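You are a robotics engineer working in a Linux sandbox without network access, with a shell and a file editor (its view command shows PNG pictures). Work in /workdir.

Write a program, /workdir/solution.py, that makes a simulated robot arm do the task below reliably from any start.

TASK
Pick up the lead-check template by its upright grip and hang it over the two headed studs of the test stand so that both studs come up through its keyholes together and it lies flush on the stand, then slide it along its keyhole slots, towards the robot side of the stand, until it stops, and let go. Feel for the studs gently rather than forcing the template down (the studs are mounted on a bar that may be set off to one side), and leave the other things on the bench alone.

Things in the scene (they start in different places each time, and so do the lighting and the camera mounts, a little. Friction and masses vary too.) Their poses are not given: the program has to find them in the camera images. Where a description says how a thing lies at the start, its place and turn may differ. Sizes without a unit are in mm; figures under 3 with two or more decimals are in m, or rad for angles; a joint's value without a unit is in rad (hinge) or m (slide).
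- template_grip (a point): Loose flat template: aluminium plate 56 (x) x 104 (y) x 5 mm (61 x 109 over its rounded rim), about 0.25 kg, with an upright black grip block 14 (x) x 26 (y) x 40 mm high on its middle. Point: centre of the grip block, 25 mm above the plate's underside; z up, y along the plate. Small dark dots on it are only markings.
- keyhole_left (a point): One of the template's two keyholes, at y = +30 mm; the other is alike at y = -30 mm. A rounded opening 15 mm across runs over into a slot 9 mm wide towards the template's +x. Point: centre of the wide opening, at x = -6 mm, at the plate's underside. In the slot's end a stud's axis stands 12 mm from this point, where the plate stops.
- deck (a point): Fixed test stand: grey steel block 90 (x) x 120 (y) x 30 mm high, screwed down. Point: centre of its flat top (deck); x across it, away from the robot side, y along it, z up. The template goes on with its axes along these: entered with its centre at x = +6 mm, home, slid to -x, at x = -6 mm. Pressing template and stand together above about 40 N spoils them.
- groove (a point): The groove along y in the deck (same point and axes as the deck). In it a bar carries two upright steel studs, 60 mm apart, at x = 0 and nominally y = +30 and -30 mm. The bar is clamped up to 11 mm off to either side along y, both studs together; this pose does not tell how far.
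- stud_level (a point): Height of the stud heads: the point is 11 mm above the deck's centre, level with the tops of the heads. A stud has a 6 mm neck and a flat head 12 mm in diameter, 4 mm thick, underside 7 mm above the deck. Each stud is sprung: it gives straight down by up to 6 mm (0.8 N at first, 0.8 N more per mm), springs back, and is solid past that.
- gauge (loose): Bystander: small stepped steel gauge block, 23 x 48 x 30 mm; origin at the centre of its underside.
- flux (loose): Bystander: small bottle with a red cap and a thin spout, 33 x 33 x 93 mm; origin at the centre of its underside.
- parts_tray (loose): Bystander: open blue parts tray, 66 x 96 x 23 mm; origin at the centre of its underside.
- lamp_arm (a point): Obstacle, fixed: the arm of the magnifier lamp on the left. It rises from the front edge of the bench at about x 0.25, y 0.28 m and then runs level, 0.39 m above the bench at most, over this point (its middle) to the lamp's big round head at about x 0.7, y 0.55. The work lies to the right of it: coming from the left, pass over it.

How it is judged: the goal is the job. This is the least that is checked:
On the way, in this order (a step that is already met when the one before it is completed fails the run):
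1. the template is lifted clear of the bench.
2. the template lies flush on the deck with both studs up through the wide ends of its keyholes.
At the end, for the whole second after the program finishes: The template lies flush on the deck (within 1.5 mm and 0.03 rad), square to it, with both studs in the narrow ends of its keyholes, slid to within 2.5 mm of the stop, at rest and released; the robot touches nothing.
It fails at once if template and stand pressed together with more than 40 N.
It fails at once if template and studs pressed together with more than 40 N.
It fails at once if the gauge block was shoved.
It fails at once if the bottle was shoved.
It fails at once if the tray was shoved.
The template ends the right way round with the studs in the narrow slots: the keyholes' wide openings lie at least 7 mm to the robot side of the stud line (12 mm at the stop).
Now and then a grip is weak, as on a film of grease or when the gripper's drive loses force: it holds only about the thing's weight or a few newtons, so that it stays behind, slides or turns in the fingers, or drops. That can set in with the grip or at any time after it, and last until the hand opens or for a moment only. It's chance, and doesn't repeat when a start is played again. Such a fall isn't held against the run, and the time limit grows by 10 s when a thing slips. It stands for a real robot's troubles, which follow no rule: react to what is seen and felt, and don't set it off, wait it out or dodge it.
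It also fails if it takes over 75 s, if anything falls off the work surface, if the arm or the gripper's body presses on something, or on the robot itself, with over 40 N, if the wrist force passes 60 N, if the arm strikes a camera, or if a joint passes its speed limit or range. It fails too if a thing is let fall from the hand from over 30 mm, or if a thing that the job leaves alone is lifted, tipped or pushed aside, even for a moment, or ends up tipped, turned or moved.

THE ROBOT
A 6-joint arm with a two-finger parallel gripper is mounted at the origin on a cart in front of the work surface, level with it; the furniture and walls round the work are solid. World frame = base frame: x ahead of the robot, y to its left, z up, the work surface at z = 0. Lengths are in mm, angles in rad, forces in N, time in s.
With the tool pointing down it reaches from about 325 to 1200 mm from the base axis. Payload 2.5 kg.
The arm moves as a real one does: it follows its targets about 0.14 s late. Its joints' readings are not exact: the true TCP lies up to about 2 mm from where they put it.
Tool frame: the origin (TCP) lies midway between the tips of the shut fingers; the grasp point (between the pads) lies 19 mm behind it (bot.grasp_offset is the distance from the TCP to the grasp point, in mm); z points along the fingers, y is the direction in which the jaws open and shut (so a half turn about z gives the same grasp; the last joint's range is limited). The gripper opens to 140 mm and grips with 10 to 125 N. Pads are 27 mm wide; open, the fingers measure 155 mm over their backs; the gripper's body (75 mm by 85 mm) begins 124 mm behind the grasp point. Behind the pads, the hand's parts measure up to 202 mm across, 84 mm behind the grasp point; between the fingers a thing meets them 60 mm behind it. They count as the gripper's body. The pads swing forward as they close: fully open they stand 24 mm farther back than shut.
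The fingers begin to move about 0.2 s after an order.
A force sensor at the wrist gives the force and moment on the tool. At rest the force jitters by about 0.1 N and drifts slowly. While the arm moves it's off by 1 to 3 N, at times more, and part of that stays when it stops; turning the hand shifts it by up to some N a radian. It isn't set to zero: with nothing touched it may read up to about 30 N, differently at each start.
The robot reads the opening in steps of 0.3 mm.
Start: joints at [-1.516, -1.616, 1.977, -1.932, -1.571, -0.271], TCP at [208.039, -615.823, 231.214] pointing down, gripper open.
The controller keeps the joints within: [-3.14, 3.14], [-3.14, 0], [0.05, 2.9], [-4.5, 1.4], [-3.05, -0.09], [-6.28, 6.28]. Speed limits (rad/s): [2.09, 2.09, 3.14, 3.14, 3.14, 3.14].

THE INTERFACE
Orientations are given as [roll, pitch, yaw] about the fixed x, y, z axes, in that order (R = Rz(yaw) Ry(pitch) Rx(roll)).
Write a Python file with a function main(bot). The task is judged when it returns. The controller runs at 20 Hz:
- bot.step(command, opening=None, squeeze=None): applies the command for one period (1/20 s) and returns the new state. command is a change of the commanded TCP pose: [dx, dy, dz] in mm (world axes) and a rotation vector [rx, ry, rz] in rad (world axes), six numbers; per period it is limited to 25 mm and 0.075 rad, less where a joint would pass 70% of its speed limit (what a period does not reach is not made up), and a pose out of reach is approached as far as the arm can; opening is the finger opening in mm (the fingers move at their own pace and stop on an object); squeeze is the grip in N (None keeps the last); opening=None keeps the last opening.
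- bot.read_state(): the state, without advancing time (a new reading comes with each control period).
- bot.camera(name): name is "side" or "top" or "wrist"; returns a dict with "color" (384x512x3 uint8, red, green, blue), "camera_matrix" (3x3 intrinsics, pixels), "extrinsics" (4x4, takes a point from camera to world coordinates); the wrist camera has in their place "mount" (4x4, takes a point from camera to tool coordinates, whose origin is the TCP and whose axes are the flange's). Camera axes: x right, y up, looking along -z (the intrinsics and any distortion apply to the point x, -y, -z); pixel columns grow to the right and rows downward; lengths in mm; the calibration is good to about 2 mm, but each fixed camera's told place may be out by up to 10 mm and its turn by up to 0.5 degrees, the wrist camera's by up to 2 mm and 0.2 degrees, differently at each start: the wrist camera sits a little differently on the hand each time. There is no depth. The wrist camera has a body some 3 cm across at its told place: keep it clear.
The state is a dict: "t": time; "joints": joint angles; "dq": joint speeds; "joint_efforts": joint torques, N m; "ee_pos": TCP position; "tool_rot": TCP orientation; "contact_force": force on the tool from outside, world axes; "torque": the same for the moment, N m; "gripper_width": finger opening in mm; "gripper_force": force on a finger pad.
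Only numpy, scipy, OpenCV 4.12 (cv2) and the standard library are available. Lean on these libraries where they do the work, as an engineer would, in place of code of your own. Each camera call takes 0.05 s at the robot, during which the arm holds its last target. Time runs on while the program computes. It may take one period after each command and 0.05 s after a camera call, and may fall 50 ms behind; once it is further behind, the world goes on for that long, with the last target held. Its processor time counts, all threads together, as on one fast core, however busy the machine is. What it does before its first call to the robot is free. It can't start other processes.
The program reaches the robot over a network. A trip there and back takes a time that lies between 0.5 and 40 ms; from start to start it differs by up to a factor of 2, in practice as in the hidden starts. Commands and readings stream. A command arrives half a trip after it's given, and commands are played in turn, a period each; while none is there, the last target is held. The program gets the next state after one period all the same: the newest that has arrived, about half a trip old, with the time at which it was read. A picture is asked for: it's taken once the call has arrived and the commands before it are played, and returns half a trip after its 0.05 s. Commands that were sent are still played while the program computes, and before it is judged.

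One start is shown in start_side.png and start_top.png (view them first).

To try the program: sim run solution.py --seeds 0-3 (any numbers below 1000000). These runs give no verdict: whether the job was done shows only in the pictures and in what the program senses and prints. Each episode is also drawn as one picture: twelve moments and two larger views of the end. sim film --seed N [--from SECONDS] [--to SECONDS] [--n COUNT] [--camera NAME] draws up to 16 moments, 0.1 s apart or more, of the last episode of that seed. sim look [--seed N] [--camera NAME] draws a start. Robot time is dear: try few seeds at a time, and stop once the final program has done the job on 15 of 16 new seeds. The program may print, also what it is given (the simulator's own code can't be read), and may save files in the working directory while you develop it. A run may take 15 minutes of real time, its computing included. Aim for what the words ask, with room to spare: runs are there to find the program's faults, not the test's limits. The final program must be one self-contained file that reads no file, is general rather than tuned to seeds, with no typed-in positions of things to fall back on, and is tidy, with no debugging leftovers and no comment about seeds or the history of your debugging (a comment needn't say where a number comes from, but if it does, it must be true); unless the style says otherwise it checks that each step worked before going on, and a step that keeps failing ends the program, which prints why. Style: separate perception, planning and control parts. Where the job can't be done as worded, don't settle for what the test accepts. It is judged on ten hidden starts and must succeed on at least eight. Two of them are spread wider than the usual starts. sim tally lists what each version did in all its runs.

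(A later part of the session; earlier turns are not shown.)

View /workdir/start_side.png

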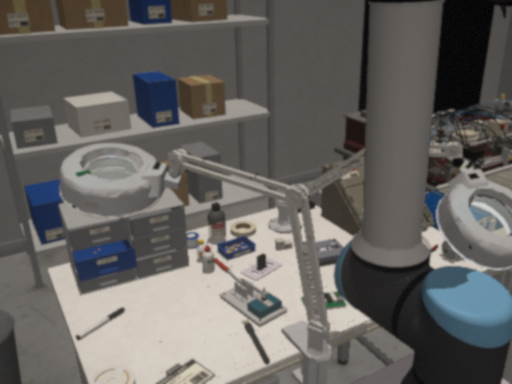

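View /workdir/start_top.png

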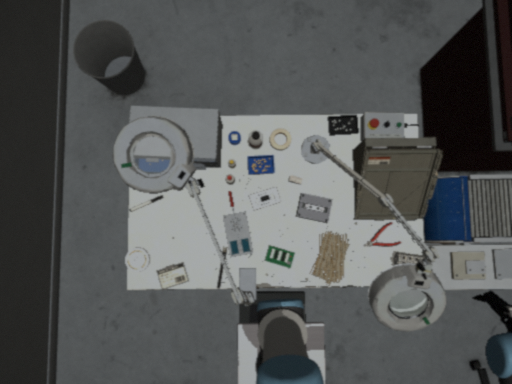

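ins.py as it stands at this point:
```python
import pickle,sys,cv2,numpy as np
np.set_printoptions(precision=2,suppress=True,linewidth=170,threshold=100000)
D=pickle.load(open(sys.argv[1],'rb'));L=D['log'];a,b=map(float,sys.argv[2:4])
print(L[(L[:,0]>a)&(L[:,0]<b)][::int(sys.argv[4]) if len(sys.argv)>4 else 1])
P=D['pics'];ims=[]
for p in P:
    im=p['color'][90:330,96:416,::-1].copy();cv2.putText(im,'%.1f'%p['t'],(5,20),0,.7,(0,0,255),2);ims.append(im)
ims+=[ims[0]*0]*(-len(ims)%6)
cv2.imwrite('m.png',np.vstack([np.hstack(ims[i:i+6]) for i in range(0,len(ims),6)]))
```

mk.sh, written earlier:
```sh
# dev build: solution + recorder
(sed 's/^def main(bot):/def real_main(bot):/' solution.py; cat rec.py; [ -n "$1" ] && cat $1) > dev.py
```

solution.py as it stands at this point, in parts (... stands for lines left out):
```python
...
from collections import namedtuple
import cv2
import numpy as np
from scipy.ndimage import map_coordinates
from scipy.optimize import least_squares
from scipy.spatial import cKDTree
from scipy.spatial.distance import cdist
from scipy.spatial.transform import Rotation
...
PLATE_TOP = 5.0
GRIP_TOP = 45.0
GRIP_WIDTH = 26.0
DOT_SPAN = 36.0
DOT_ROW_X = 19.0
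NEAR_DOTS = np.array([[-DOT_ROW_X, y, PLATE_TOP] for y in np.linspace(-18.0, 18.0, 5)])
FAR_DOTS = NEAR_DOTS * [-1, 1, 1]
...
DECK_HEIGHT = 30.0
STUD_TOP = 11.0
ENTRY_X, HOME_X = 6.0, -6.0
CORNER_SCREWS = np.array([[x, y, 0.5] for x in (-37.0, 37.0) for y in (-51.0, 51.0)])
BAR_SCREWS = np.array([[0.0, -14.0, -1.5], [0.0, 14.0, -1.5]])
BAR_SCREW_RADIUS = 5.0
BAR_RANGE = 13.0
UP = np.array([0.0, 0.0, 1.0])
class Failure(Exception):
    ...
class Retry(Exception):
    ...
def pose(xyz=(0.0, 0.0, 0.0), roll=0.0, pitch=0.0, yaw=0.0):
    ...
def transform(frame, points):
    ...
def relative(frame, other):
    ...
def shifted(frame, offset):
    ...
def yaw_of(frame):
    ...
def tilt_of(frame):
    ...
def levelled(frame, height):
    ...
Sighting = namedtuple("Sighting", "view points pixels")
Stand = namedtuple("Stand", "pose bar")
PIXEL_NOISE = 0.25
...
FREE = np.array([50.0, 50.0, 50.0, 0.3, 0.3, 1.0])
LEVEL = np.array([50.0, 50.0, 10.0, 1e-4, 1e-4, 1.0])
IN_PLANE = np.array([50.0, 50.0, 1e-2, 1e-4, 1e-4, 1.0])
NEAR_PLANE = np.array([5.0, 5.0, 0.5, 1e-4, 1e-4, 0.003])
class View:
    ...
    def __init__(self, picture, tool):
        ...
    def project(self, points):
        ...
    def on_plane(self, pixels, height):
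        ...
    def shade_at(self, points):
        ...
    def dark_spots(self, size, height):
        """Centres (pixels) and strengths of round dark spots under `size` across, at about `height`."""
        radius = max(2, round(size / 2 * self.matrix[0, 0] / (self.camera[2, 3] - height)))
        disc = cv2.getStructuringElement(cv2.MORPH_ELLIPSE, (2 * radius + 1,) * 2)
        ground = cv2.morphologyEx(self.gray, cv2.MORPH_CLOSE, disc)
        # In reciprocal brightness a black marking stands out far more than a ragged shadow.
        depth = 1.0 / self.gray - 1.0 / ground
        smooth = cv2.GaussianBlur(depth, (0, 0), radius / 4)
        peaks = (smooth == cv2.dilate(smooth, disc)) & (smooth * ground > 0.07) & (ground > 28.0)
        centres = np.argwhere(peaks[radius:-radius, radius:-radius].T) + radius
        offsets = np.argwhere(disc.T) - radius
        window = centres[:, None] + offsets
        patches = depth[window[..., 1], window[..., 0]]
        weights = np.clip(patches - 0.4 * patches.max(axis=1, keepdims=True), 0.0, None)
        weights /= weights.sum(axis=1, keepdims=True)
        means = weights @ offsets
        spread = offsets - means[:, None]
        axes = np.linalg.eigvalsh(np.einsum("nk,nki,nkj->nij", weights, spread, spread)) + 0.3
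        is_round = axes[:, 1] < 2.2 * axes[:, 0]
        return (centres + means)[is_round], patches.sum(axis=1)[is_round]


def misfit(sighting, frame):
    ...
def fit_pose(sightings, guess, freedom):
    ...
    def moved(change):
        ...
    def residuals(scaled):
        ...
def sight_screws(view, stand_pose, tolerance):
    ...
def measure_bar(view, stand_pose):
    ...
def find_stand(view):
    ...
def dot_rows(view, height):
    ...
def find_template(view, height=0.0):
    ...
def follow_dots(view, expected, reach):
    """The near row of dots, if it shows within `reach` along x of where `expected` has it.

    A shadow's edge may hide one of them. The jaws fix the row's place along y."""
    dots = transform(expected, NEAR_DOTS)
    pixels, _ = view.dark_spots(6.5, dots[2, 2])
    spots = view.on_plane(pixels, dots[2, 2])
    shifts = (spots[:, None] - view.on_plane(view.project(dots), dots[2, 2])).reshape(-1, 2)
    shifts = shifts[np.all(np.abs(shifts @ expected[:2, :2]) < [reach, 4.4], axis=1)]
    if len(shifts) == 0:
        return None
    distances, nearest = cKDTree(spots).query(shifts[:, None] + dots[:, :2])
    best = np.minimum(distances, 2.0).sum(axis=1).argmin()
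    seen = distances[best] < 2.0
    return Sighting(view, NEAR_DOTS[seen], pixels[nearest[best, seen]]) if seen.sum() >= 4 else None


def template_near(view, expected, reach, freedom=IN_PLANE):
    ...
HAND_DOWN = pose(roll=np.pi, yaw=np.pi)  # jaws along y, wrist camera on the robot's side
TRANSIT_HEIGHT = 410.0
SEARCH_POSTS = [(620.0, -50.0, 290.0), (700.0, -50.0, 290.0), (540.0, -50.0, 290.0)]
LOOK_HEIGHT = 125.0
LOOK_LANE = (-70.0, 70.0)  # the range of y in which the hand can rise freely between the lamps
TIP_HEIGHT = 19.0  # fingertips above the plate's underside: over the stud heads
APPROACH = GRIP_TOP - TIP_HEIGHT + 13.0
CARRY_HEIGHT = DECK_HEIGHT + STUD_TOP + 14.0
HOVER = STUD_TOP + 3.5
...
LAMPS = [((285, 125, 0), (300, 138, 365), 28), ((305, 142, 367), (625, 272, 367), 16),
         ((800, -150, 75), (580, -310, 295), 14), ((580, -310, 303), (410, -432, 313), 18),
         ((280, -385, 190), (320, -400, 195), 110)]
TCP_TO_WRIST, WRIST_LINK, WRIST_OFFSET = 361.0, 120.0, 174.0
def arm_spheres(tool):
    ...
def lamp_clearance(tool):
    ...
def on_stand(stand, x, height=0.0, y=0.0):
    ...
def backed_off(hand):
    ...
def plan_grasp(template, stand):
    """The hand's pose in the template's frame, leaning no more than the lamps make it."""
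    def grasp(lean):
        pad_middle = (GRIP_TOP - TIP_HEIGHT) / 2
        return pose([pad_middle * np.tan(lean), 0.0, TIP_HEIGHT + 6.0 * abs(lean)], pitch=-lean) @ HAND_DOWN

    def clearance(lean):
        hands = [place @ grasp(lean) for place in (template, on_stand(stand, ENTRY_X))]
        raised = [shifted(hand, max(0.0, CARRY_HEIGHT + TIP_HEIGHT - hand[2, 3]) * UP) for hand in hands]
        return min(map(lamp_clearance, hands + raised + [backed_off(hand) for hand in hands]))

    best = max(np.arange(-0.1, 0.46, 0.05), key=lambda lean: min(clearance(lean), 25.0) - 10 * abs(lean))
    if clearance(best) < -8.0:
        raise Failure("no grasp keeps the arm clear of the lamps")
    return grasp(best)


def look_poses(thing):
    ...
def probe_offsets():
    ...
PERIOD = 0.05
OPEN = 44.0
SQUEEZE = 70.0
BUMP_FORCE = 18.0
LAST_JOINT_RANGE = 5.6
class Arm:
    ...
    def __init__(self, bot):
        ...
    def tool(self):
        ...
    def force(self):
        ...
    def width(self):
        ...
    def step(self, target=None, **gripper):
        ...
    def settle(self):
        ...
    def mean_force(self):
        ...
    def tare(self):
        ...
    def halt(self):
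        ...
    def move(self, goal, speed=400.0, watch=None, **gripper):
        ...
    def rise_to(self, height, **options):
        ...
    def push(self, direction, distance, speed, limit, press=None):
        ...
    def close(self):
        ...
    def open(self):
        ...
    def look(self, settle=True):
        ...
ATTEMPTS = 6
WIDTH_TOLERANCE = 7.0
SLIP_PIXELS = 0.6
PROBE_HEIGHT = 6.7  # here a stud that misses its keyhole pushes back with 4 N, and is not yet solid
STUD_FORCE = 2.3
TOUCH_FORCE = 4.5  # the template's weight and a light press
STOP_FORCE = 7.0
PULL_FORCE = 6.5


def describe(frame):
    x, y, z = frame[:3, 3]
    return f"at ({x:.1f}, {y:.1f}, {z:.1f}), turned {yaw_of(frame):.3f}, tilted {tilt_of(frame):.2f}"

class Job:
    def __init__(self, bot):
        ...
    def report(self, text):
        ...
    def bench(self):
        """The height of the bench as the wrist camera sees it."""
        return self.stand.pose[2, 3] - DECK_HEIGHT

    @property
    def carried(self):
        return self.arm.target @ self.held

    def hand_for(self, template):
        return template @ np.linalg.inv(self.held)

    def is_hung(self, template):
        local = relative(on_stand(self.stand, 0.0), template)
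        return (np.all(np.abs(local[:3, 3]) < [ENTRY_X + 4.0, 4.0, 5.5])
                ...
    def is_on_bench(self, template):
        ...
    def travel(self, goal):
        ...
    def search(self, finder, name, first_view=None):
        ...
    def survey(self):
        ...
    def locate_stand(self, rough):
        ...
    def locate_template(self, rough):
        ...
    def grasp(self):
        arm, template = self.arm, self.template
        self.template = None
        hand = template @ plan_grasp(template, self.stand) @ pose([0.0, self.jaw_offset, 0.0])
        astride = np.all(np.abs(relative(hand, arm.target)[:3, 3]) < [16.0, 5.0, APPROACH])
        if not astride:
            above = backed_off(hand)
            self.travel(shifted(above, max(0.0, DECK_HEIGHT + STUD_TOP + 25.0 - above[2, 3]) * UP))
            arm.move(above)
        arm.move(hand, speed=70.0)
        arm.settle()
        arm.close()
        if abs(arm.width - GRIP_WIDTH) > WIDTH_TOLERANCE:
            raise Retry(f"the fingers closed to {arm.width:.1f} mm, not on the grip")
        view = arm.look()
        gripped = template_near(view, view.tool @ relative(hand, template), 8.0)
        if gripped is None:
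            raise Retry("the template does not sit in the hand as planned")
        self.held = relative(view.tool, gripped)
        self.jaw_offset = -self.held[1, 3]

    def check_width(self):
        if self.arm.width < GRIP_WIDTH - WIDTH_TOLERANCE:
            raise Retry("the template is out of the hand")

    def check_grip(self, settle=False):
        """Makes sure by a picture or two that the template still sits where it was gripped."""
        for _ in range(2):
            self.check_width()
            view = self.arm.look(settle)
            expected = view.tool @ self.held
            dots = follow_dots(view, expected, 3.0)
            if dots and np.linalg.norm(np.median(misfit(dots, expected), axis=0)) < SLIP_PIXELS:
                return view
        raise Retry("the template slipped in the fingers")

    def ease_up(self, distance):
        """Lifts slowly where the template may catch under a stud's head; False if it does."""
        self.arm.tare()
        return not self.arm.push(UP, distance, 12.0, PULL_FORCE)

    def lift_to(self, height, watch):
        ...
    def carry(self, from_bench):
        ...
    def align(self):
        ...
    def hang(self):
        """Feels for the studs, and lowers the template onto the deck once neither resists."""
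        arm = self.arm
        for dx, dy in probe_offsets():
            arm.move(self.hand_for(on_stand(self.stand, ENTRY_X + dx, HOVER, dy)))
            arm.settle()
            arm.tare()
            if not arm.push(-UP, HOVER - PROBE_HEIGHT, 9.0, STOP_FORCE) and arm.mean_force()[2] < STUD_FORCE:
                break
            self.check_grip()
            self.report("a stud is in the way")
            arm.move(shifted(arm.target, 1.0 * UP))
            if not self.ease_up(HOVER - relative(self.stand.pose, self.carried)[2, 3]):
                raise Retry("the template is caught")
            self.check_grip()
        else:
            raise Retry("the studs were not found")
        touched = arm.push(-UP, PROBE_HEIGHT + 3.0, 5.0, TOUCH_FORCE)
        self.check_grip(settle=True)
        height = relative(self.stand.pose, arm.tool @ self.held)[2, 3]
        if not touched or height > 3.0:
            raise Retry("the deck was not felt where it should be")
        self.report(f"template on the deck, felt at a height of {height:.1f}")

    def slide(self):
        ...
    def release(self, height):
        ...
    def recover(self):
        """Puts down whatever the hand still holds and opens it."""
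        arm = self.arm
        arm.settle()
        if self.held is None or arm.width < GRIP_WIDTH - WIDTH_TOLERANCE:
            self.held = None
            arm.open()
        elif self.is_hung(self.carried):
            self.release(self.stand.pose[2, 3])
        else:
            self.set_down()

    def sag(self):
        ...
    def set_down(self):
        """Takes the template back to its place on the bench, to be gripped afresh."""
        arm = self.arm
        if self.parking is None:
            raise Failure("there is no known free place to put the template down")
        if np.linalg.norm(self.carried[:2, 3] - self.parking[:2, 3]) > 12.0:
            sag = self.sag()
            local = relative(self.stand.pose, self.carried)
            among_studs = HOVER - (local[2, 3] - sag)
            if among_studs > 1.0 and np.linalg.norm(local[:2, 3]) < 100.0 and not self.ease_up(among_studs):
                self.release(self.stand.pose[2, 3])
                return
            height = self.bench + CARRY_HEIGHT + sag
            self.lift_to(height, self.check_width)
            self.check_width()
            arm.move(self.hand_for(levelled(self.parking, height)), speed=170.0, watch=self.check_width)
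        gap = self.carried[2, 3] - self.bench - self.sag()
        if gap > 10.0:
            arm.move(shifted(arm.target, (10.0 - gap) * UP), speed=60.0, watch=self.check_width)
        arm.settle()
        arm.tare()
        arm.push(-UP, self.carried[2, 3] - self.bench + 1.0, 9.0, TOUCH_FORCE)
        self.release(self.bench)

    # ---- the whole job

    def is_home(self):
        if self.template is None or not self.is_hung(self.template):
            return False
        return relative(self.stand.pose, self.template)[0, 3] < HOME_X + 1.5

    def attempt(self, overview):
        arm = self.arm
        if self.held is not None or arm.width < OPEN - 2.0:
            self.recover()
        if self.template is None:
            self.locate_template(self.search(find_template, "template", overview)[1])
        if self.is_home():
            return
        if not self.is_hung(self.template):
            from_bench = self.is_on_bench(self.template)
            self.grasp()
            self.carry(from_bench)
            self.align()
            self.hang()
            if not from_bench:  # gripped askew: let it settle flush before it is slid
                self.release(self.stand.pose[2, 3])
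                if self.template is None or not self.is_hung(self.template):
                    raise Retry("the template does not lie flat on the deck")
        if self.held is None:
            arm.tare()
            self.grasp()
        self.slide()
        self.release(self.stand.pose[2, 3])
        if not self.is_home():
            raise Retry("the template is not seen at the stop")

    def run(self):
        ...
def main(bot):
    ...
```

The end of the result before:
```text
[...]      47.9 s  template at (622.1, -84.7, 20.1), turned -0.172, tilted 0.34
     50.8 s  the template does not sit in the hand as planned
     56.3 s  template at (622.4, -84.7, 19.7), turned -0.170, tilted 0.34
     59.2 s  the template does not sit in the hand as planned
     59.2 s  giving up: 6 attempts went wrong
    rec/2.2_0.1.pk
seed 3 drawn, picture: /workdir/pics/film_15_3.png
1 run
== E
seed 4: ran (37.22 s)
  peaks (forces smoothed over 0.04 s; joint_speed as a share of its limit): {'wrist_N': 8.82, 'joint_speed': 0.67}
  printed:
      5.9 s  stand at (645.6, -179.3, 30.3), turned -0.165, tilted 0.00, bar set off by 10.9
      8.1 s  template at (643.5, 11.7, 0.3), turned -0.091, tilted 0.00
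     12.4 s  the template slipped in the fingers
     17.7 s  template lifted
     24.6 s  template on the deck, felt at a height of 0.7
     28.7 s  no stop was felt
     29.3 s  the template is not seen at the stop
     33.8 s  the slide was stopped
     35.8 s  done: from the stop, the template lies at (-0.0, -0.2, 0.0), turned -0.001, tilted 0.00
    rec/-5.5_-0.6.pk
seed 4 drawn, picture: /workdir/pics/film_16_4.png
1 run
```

```bash
cd /workdir; python3 ins.py rec/2.2_0.1.pk 23 26.5 3; sim film --seed 2 --from 16 --to 38.9 --n 16 --camera wrist
```

View /workdir/m.png

View /workdir/pics/film_14_2.png

```text
[[ 23.02 643.84 -19.   121.45   3.18  -2.22   0.38  44.02   0.    -2.17  -5.4   -5.41]
 [ 23.17 638.7  -31.47 108.53   2.12  -3.26   1.59  44.02   0.    -2.38  -5.92  -5.94]
 [ 23.32 631.76 -47.98  91.46   3.61  -2.32   0.73  44.02   0.    -1.39  -3.46  -3.47]
 [ 23.47 626.36 -60.6   78.51   1.31  -1.21  -1.52  44.02   0.     0.     0.     0.  ]
 [ 23.62 624.75 -64.76  74.35   2.22  -1.65   0.46  44.02   0.    -0.08  -0.48  -1.35]
 [ 23.77 624.73 -66.47  71.71   1.95  -1.84   0.86  44.02   0.    -0.15  -0.93  -2.62]
 [ 23.92 624.34 -68.79  65.33   1.9   -1.11   1.21  44.02   0.    -0.19  -1.13  -3.19]
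 [ 24.07 623.78 -71.91  56.47   2.54  -1.29   0.01  44.02   0.    -0.17  -1.03  -2.9 ]
 [ 24.22 623.21 -75.09  47.5    2.18  -1.7    0.42  44.02   0.    -0.11  -0.65  -1.83]
 [ 24.37 622.73 -77.42  40.83   1.99  -2.37   0.24  44.02   0.    -0.02  -0.1   -0.28]
 [ 24.52 622.55 -78.42  38.01   1.83  -2.24   0.52  44.02   0.     0.     0.     0.  ]
 [ 24.67 622.56 -78.58  37.62   1.97  -2.14   0.49  44.02   0.     0.     0.     0.  ]
 [ 24.82 622.56 -78.59  37.52   1.73  -2.02   0.56  44.02   0.     0.     0.     0.  ]
 [ 24.97 622.58 -78.56  37.56   1.8   -2.01   0.41  44.02   0.     0.     0.     0.  ]
 [ 25.12 622.59 -78.58  37.56   1.72  -2.     0.36  30.3    0.     0.     0.     0.  ]
 [ 25.27 622.61 -78.6   37.57   1.6   -0.84   2.77  25.52   7.58   0.     0.     0.  ]
 [ 25.42 622.86 -78.6   37.88   0.77   0.32   6.65  22.97  68.33   0.     0.     0.  ]
 [ 25.57 622.87 -78.62  37.86   1.96  -1.85  -0.5   24.56  29.39   0.     0.     0.  ]
 [ 25.79 622.74 -78.58  37.68   2.05  -1.72   1.35  25.52  13.62   0.     0.     0.  ]
 [ 25.94 622.71 -78.57  37.65   2.09  -1.78   1.16  25.52  13.61   0.     0.     0.  ]
 [ 26.09 622.7  -78.57  37.63   2.02  -1.64   1.17  25.52  13.61   0.     0.     0.  ]
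 [ 26.24 622.59 -78.59  37.58   1.7   -2.15   0.33  44.02   0.     0.     0.     0.  ]
 [ 26.39 622.49 -78.3   38.12   2.61  -2.75  -0.5   44.02   0.     0.29   1.73   4.88]]
picture: /workdir/pics/part_1_2.png
```

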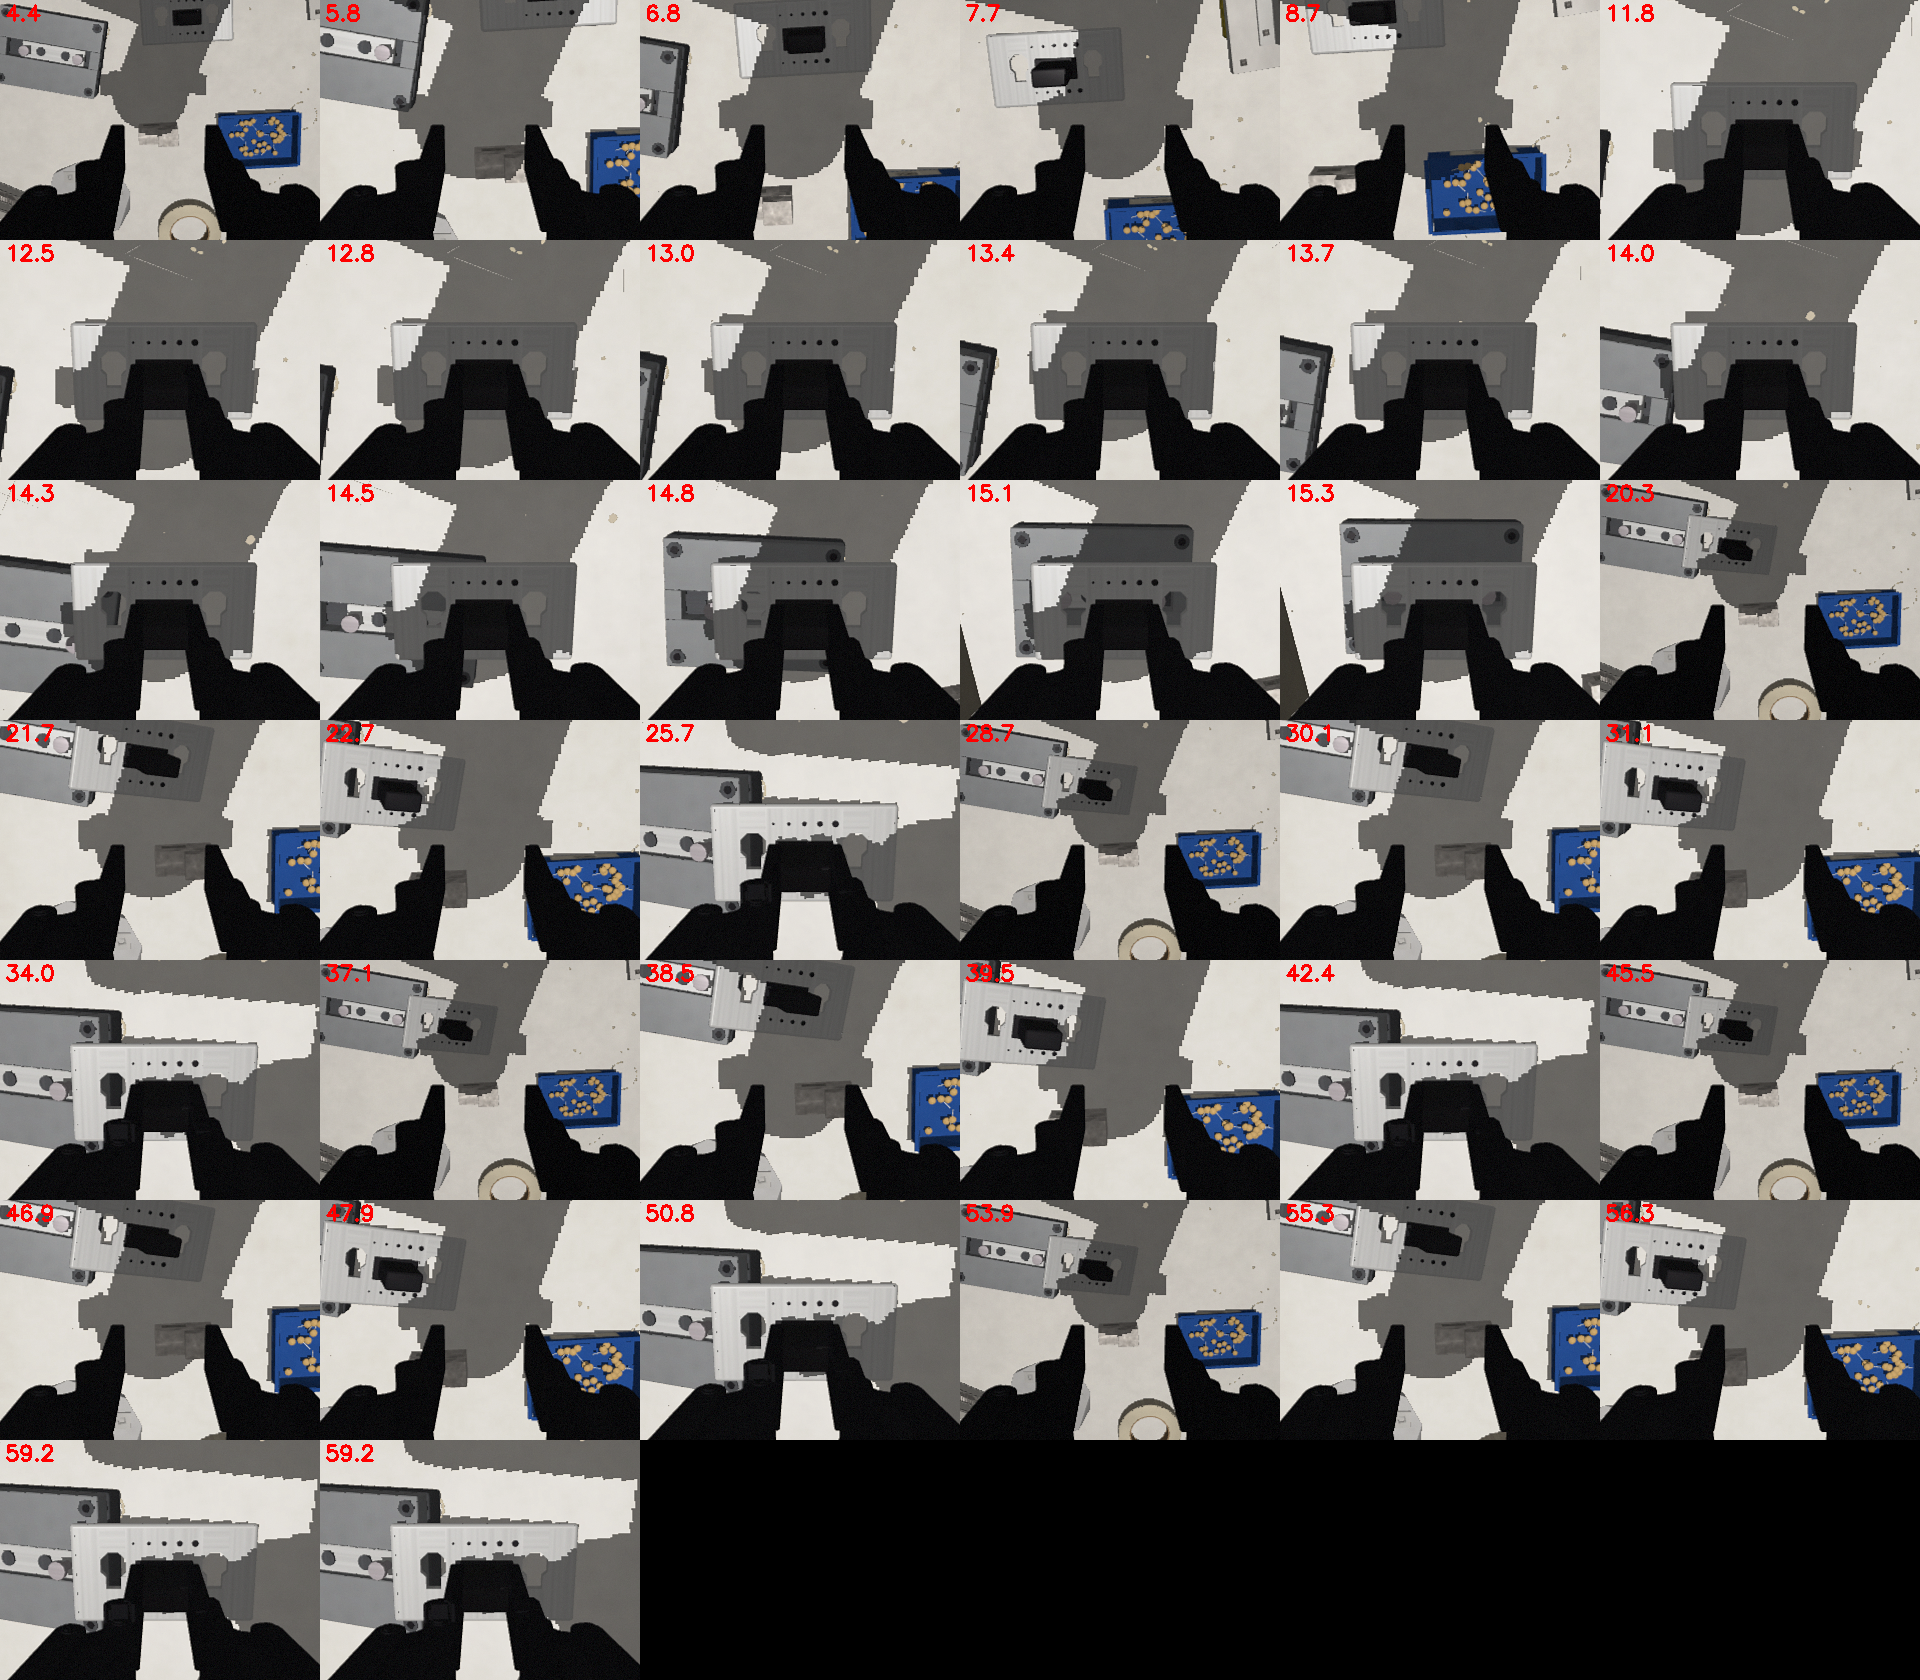

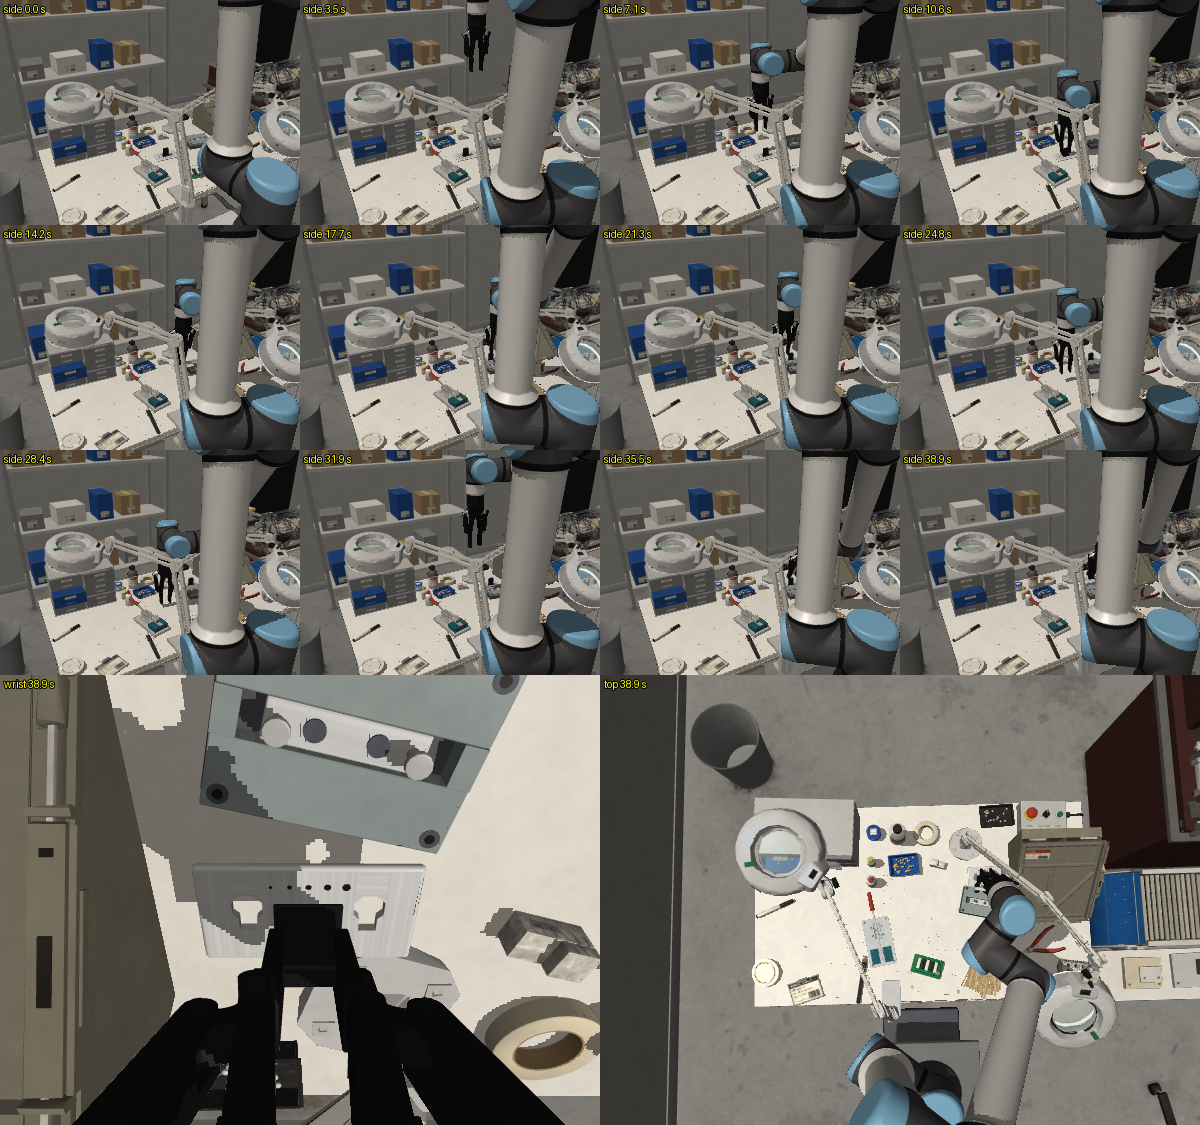

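```bash
cd /workdir; python3 - <<'E'
s=open('solution.py').read()
def rep(a,b):
    global s
    assert a in s,a
    s=s.replace(a,b)
rep('''    shifts = (spots[:, None] - view.on_plane(view.project(dots), dots[2, 2])).reshape(-1, 2)
''','''    places = view.on_plane(view.project(dots), dots[2, 2])
    shifts = (spots[:, None] - places).reshape(-1, 2)
''')
rep("shifts[:, None] + dots[:, :2]","shifts[:, None] + places")
rep('''        if self.arm.width < GRIP_WIDTH - WIDTH_TOLERANCE:
            raise''','''        if not self.has_grip:
            raise''')
rep("if self.held is None or arm.width < GRIP_WIDTH - WIDTH_TOLERANCE:","if self.held is None or not self.has_grip:")
rep("if abs(arm.width - GRIP_WIDTH) > WIDTH_TOLERANCE:","if not self.has_grip:")
rep('''    def hand_for(self''','''    @property
    def has_grip(self):
        return abs(self.arm.width - GRIP_WIDTH) < WIDTH_TOLERANCE

    def hand_for(self''')
rep('''            self.check_width()
            view = self.arm.look(settle)''','''            self.check_width()
            if self.arm.state["gripper_force"] < SQUEEZE / 3:
                raise Retry("the grip has gone weak")
            view = self.arm.look(settle)''')
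open('solution.py','w').write(s)
E
cat > t7.py <<'E'
from solution import *
st=Stand(pose([603.1,-179.3,31.4],yaw=-.228),-1.6);t=pose([690.9,-197.1,1.4],yaw=.015)
g=plan_grasp(t,st);print(np.arcsin(g[0,2]),[round(lamp_clearance(shifted(t@g,z*UP)),1) for z in range(0,60,8)])
for lean in (.3,.45,.55,.65):
    g=pose([13*np.tan(lean),0,19+6*lean],pitch=-lean)@HAND_DOWN
    print(lean,[round(lamp_clearance(shifted(t@g,z*UP)),1) for z in (0,25,55)],lamp_clearance(on_stand(st,6)@g))
E
python3 t7.py; sim film --seed 2 --from 37.4 --to 38.9 --n 8 --camera side
cat > fB.py <<'E'
_al=Job.align;once=[]
def al(s):
    if not once:
        once.append(1);s.arm.move(shifted(s.arm.target,[-3,6,0]));s.arm.settle()
        for i in range(10):s.arm.step(opening=36)
    _al(s)
Job.align=al
E
i=1; for f in B C; do i=$((i+1)); sh mk.sh f$f.py; cp dev.py dev$f.py; echo == $f; sim run dev$f.py --seeds $i; done
```

```text
0.45000000000000007 [np.float64(11.5), np.float64(9.4), np.float64(7.8), np.float64(4.8), np.float64(1.7), np.float64(-0.6), np.float64(-2.9), np.float64(-5.2)]
0.3 [np.float64(-6.1), np.float64(-15.4), np.float64(-19.6)] 63.70178730435924
0.45 [np.float64(11.5), np.float64(4.4), np.float64(-4.8)] 75.34762623012989
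0.55 [np.float64(14.1), np.float64(16.9), np.float64(7.0)] 70.16240193767317
0.65 [np.float64(-1.4), np.float64(10.2), np.float64(19.8)] 69.19359802380072
picture: /workdir/pics/part_2_2.png
== B
seed 2: ran (60.78 s)
  peaks (forces smoothed over 0.04 s; joint_speed as a share of its limit): {'wrist_N': 12.62, 'joint_speed': 0.67}
  printed:
      5.8 s  stand at (603.1, -179.3, 31.4), turned -0.228, tilted 0.00, bar set off by -1.6
      8.1 s  template at (580.8, 25.7, 1.4), turned -0.140, tilted 0.00
     12.5 s  the template slipped in the fingers
     18.1 s  template at (580.8, 27.0, 1.4), turned -0.131, tilted 0.00
     22.8 s  template lifted
     27.4 s  the template is out of the hand
     33.0 s  template at (605.1, -175.3, 43.4), turned -0.226, tilted 0.01
     36.8 s  the template is caught
     46.6 s  template lifted
     54.1 s  template on the deck, felt at a height of 0.9
     57.3 s  the slide was stopped
     59.4 s  done: from the stop, the template lies at (0.0, -0.2, -0.0), turned -0.003, tilted 0.00
    rec/-0.2_-1.5.pk
seed 2 drawn, picture: /workdir/pics/film_17_2.png
1 run
== C
seed 3: ran (49.76 s, 0.05 s of it while the program computed)
  peaks (forces smoothed over 0.04 s; joint_speed as a share of its limit): {'wrist_N': 9.66, 'joint_speed': 0.67}
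  printed:
      5.8 s  stand at (605.0, -178.0, 33.0), turned -0.173, tilted 0.00, bar set off by 5.3
      8.8 s  template at (565.4, -18.9, 3.0), turned 0.057, tilted 0.00
     13.4 s  template lifted
     18.6 s  injected drop on edge
     22.9 s  template at (621.6, -85.6, 20.0), turned -0.174, tilted 0.35
     26.3 s  the template is caught
     36.9 s  template lifted
     43.1 s  template on the deck, felt at a height of 1.7
     46.4 s  the slide was stopped
     48.4 s  done: from the stop, the template lies at (-0.3, -0.0, 0.0), turned -0.002, tilted 0.00
    rec/2.2_0.1.pk
seed 3 drawn, picture: /workdir/pics/film_18_3.png
1 run
```

```bash
cd /workdir; python3 - <<'E'
s=open('solution.py').read()
def rep(a,b):
    global s
    assert a in s,a
    s=s.replace(a,b)
rep('''        arm.settle()
        arm.close()''','''        arm.settle()
        arm.tare()
        arm.close()''')
rep('''        self.arm.tare()
        return not self.arm.push(UP''','''        return not self.arm.push(UP''')
rep('''            arm.tare()
            self.grasp()''','''            self.grasp()''')
rep("PULL_FORCE = 6.5","PULL_FORCE = 8.0")
rep("np.arange(-0.1, 0.46, 0.05)","np.arange(-0.1, 0.56, 0.05)")
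rep("clearance(best) < -8.0","clearance(best) < -4.0")
rep("< 2.2 * axes","< 2.8 * axes")
rep('''    def attempt(self, overview):
        arm = self.arm
        if self.held is not None or arm.width < OPEN - 2.0:''','''    def attempt(self, overview):
        if self.held is not None or self.arm.width < OPEN - 2.0:''')
open('solution.py','w').write(s)
E
python3 ins.py rec/-0.2_-1.5.pk 10.8 14.2 2; python3 t6.py | head -9 | cut -c1-420
```

View /workdir/m.png

```text
[[ 10.82 581.43  25.55  20.72  -6.75  -1.45   6.47  25.2   20.93   0.     0.     0.  ]
 [ 10.92 581.7   25.47  20.98  -8.3   -1.16  11.64  23.29  63.1    0.     0.     0.  ]
 [ 11.02 581.8   25.44  21.03  -3.01  -2.13  -1.68  22.97  68.81   0.     0.     0.  ]
 [ 11.12 581.62  25.5   20.88  -2.87  -1.98  -5.72  24.56  34.44   0.     0.     0.  ]
 [ 11.31 581.58  25.48  20.85  -2.5   -2.13  -4.62  24.56  29.65   0.     0.     1.17]
 [ 11.41 581.4   25.55  21.11  -2.68  -2.38  -8.49  24.56  29.39   0.     0.     2.83]
 [ 11.51 581.07  25.63  23.79  -2.73  -1.87  -8.76  24.56  28.83   0.     0.     0.  ]
 [ 11.61 581.33  25.57  27.17  -2.83  -1.59  -8.48  24.56  28.71   0.     0.     0.  ]
 [ 11.71 581.31  25.58  28.28  -2.6   -2.02  -8.28  24.56  28.71   0.     0.     0.  ]
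 [ 11.81 581.28  25.58  28.51  -2.38  -2.15  -8.24  24.56  28.71   0.     0.     0.  ]
 [ 11.91 581.2   25.6   28.51  -2.42  -1.96  -8.36  24.56  28.71   0.     0.     0.  ]
 [ 12.11 581.19  25.61  28.55  -2.43  -2.    -8.67  24.56  28.72   0.     0.     3.34]
 [ 12.21 581.    25.66  30.1   -1.96  -2.64  -9.52  24.56  28.72   0.     0.     6.55]
 [ 12.41 581.44  25.55  42.95  -2.57  -1.71  -8.35  24.56  25.3    0.     0.     7.26]
 [ 12.51 581.    25.63  50.44  -2.01  -3.31  -9.15  23.61  28.48   0.     0.     5.2 ]
 [ 12.79 581.59  25.52  70.68  -2.66  -1.58  -6.23   0.     0.     0.     0.     0.  ]
 [ 12.89 581.43  25.55  71.08  -3.06  -1.69  -6.46   0.     0.     0.     0.     0.  ]
 [ 12.99 581.38  25.56  71.15  -2.86  -2.09  -6.46   0.     0.     0.     0.     0.  ]
 [ 13.09 581.36  25.59  71.18  -2.91  -1.96  -6.53   0.     0.     0.     0.     0.  ]
 [ 13.19 581.37  25.57  71.18  -2.87  -2.12  -6.64   0.     0.     0.     0.     0.  ]
 [ 13.29 581.41  25.55  71.22  -2.86  -1.98  -6.48  12.12   0.     0.     0.     0.  ]
 [ 13.39 581.37  25.57  71.21  -2.85  -2.    -6.46  37.     0.     0.     0.     0.  ]
 [ 13.49 581.4   25.55  71.2   -2.87  -2.06  -6.52  44.02   0.    -0.06   0.01   1.17]
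 [ 13.59 581.26  25.59  71.51  -3.2   -2.42  -7.63  44.02   0.    -0.26   0.04   5.18]
 [ 13.69 580.94  25.64  75.44  -2.29  -2.16  -7.79  44.02   0.    -0.34   0.05   6.76]
 [ 13.79 580.53  25.61  84.9   -2.77  -2.75  -6.59  44.02   0.    -0.26   0.04   5.18]
 [ 13.89 580.19  25.69  96.77  -3.24  -1.35  -5.55  44.02   0.    -0.06   0.01   1.17]
 [ 13.99 579.98  25.72 105.81  -3.32  -2.2   -5.78  44.02   0.     0.     0.     2.72]
 [ 14.09 579.64  25.76 110.54  -1.7   -2.18  -6.74  44.02   0.     0.     0.     3.72]
 [ 14.19 579.4   25.85 116.12  -3.04  -2.15  -5.94  44.02   0.     0.     0.     1.  ]]
rec/-0.2_-1.5.pk | 5:0.02(0.0) 5:0.35(1.5) 5:0.45(1.7) X(x) X(x) | 5:0.02(0.9) 5:0.04(0.6) 5:0.05(0.7) 5:0.07(0.5) 5:0.06(0.5) 5:0.05(0.5) 5:0.04(1.1) 5:0.06(0.7) 5:0.03(0.8) 5:0.01(0.8) 5:0.03(0.5) 5:0.08(0.9) 5:0.06(0.8) 5:0.07(0.6) 5:0.06(0.8) | 5:0.03(1.2) 5:0.16(1.6) 5:0.16(2.0) | 5:0.03(0.2) 5:0.04(0.3) 5:0.05(0.5) 5:0.15(0.3) 5:0.07(0.2) 5:0.08(0.4) 5:0.05(0.4) 5:0.09(0.3) 5:0.01(0.4) 5:0.08(0.2) 5:0.03(0.2) 5
rec/-3.5_2.3.pk | 5:0.05(-1.1) 5:0.04(-0.5) 5:0.05(-0.4) 5:0.07(-0.5) 5:0.06(-0.6) 5:0.08(-0.9) 5:0.13(-0.6) 5:0.13(-0.5) 5:0.09(-0.7) 5:0.10(-0.6) 5:0.11(-0.8) 5:0.09(-0.5) 5:0.18(-0.9)
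rec/-5.5_-0.6.pk | 5:0.02(0.4) X(8.0) X(7.9) X(7.7) | 5:0.03(0.5) 5:0.04(0.5) 5:0.07(0.6) 5:0.04(0.7) 5:0.05(0.5) 5:0.06(0.5) 5:0.09(0.7) 5:0.06(0.6) 5:0.06(0.3) 5:0.04(0.6) 5:0.04(0.6) 5:0.08(0.7) 5:0.08(0.5) 5:0.11(0.2) 5:0.01(0.9) | 5:0.01(0.2)
rec/0.6_-3.8.pk | 5:0.07(2.1) 5:0.85(5.5) 5:0.82(6.2) 5:0.93(5.7) 5:0.78(6.0) 5:0.92(4.6) 5:0.91(5.6) 5:0.88(5.4) 5:0.89(7.0) 5:0.98(5.1) 5:0.91(4.7) 5:0.91(4.3) 5:0.91(5.1) 5:0.95(5.0) 5:0.97(4.4) 5:0.91(4.5) 5:0.94(5.3) 5:0.91(4.9) 5:1.03(3.7) 5:0.90(5.3) | 5:0.04(1.9) 5:0.14(1.2) 5:0.13(3.0) 5:0.17(1.7) 5:0.10(1.5) 5:0.21(2.1) 5:0.18(0.8) 5:0.08(2.9) 5:0.12(2.3) 5:0.06(1.1) 5:0.11(1.0) 5:0.16(1.2) 5:0.19(1.2) 5:0.
rec/0.6_-4.4.pk | 5:0.00(0.4) 5:0.02(0.8) 5:0.02(0.4) 5:0.03(0.6) 5:0.04(0.9) 5:0.02(0.9) 5:0.01(1.0) 5:0.02(0.7) 5:0.02(0.6) 5:0.03(0.7) 5:0.04(0.8) 5:0.01(0.7) 5:0.06(0.8) 5:0.01(0.4) 5:0.00(1.3) 5:0.01(0.9) 5:0.07(1.1) 5:0.24(0.8) 5:0.08(1.0) 5:0.37(0.2) 5:0.06(1.1) 5:0.17(0.9) 5:0.04(1.1) 5:0.25(0.4) 5:0.02(0.5) 5:0.02(1.2)
rec/2.2_0.1.pk | 5:0.02(1.3) 5:0.24(1.1) 5:0.09(1.3) 5:0.20(1.1) 5:0.14(1.3) 5:0.13(1.4) 5:0.15(1.5) 5:0.26(1.6) 5:0.23(1.0) 5:0.23(1.5) 5:0.15(1.0) 5:0.17(0.8) | 5:0.03(4.0) 5:0.07(4.0) 5:0.06(4.5) | 5:0.01(1.4) 5:0.04(1.2) 5:0.07(1.1) 5:0.11(1.1) 5:0.16(1.3) 5:0.12(1.3) 5:0.09(1.4) 5:0.12(1.5) 5:0.07(1.6) 5:0.09(1.1) 5:0.01(1.3) 5:0.03(1.0) 5:0.13(0.7) 5:0.07(0.9)
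rec/4.6_-3.7.pk | 5:0.04(0.7) 5:0.13(0.6) 5:0.06(0.9) 5:0.13(0.8) 5:0.10(1.5) 4:0.08(0.9) X(5.7) X(6.4) X(7.0) | 5:0.04(0.9) 5:0.07(0.2) 5:0.09(0.7) 5:0.05(0.4) 4:0.04(0.6) 5:0.06(0.4) 5:0.04(0.7) 5:0.10(0.9) 5:0.08(-0.3) 5:0.10(-0.0) 5:0.11(0.4) 5:0.14(0.2) 5:0.13(0.3) 5:0.12(0.2) 5:0.18(-0.5)
rec/81.56_-4.47.pk | 5:0.02(0.4) 5:0.13(0.8) 5:0.09(0.8) 5:0.13(1.0) 5:0.15(1.2) 5:0.16(1.0) 5:0.07(1.1) 5:0.08(1.3) 5:0.19(1.1) 5:0.03(1.2) 5:0.06(0.9) 5:0.11(0.9) 5:0.02(1.2) 5:0.09(1.3) 5:0.13(1.0) 5:0.10(-0.1)
rec/81.56_-4.48.pk | 5:0.04(0.7) 5:0.13(0.6) 5:0.06(0.9) 5:0.13(0.8) 5:0.10(1.5) 4:0.08(0.9) 5:0.15(0.3) 5:0.08(0.6) 5:0.08(-0.4) 5:0.11(-0.3) 5:0.12(0.0) 5:0.07(0.7) 5:0.12(0.3) 5:0.06(0.4) 5:0.15(0.3) | 5:0.02(0.5) | 5:0.09(0.6) | 5:0.06(0.5) | 5:0.10(1.0)
```

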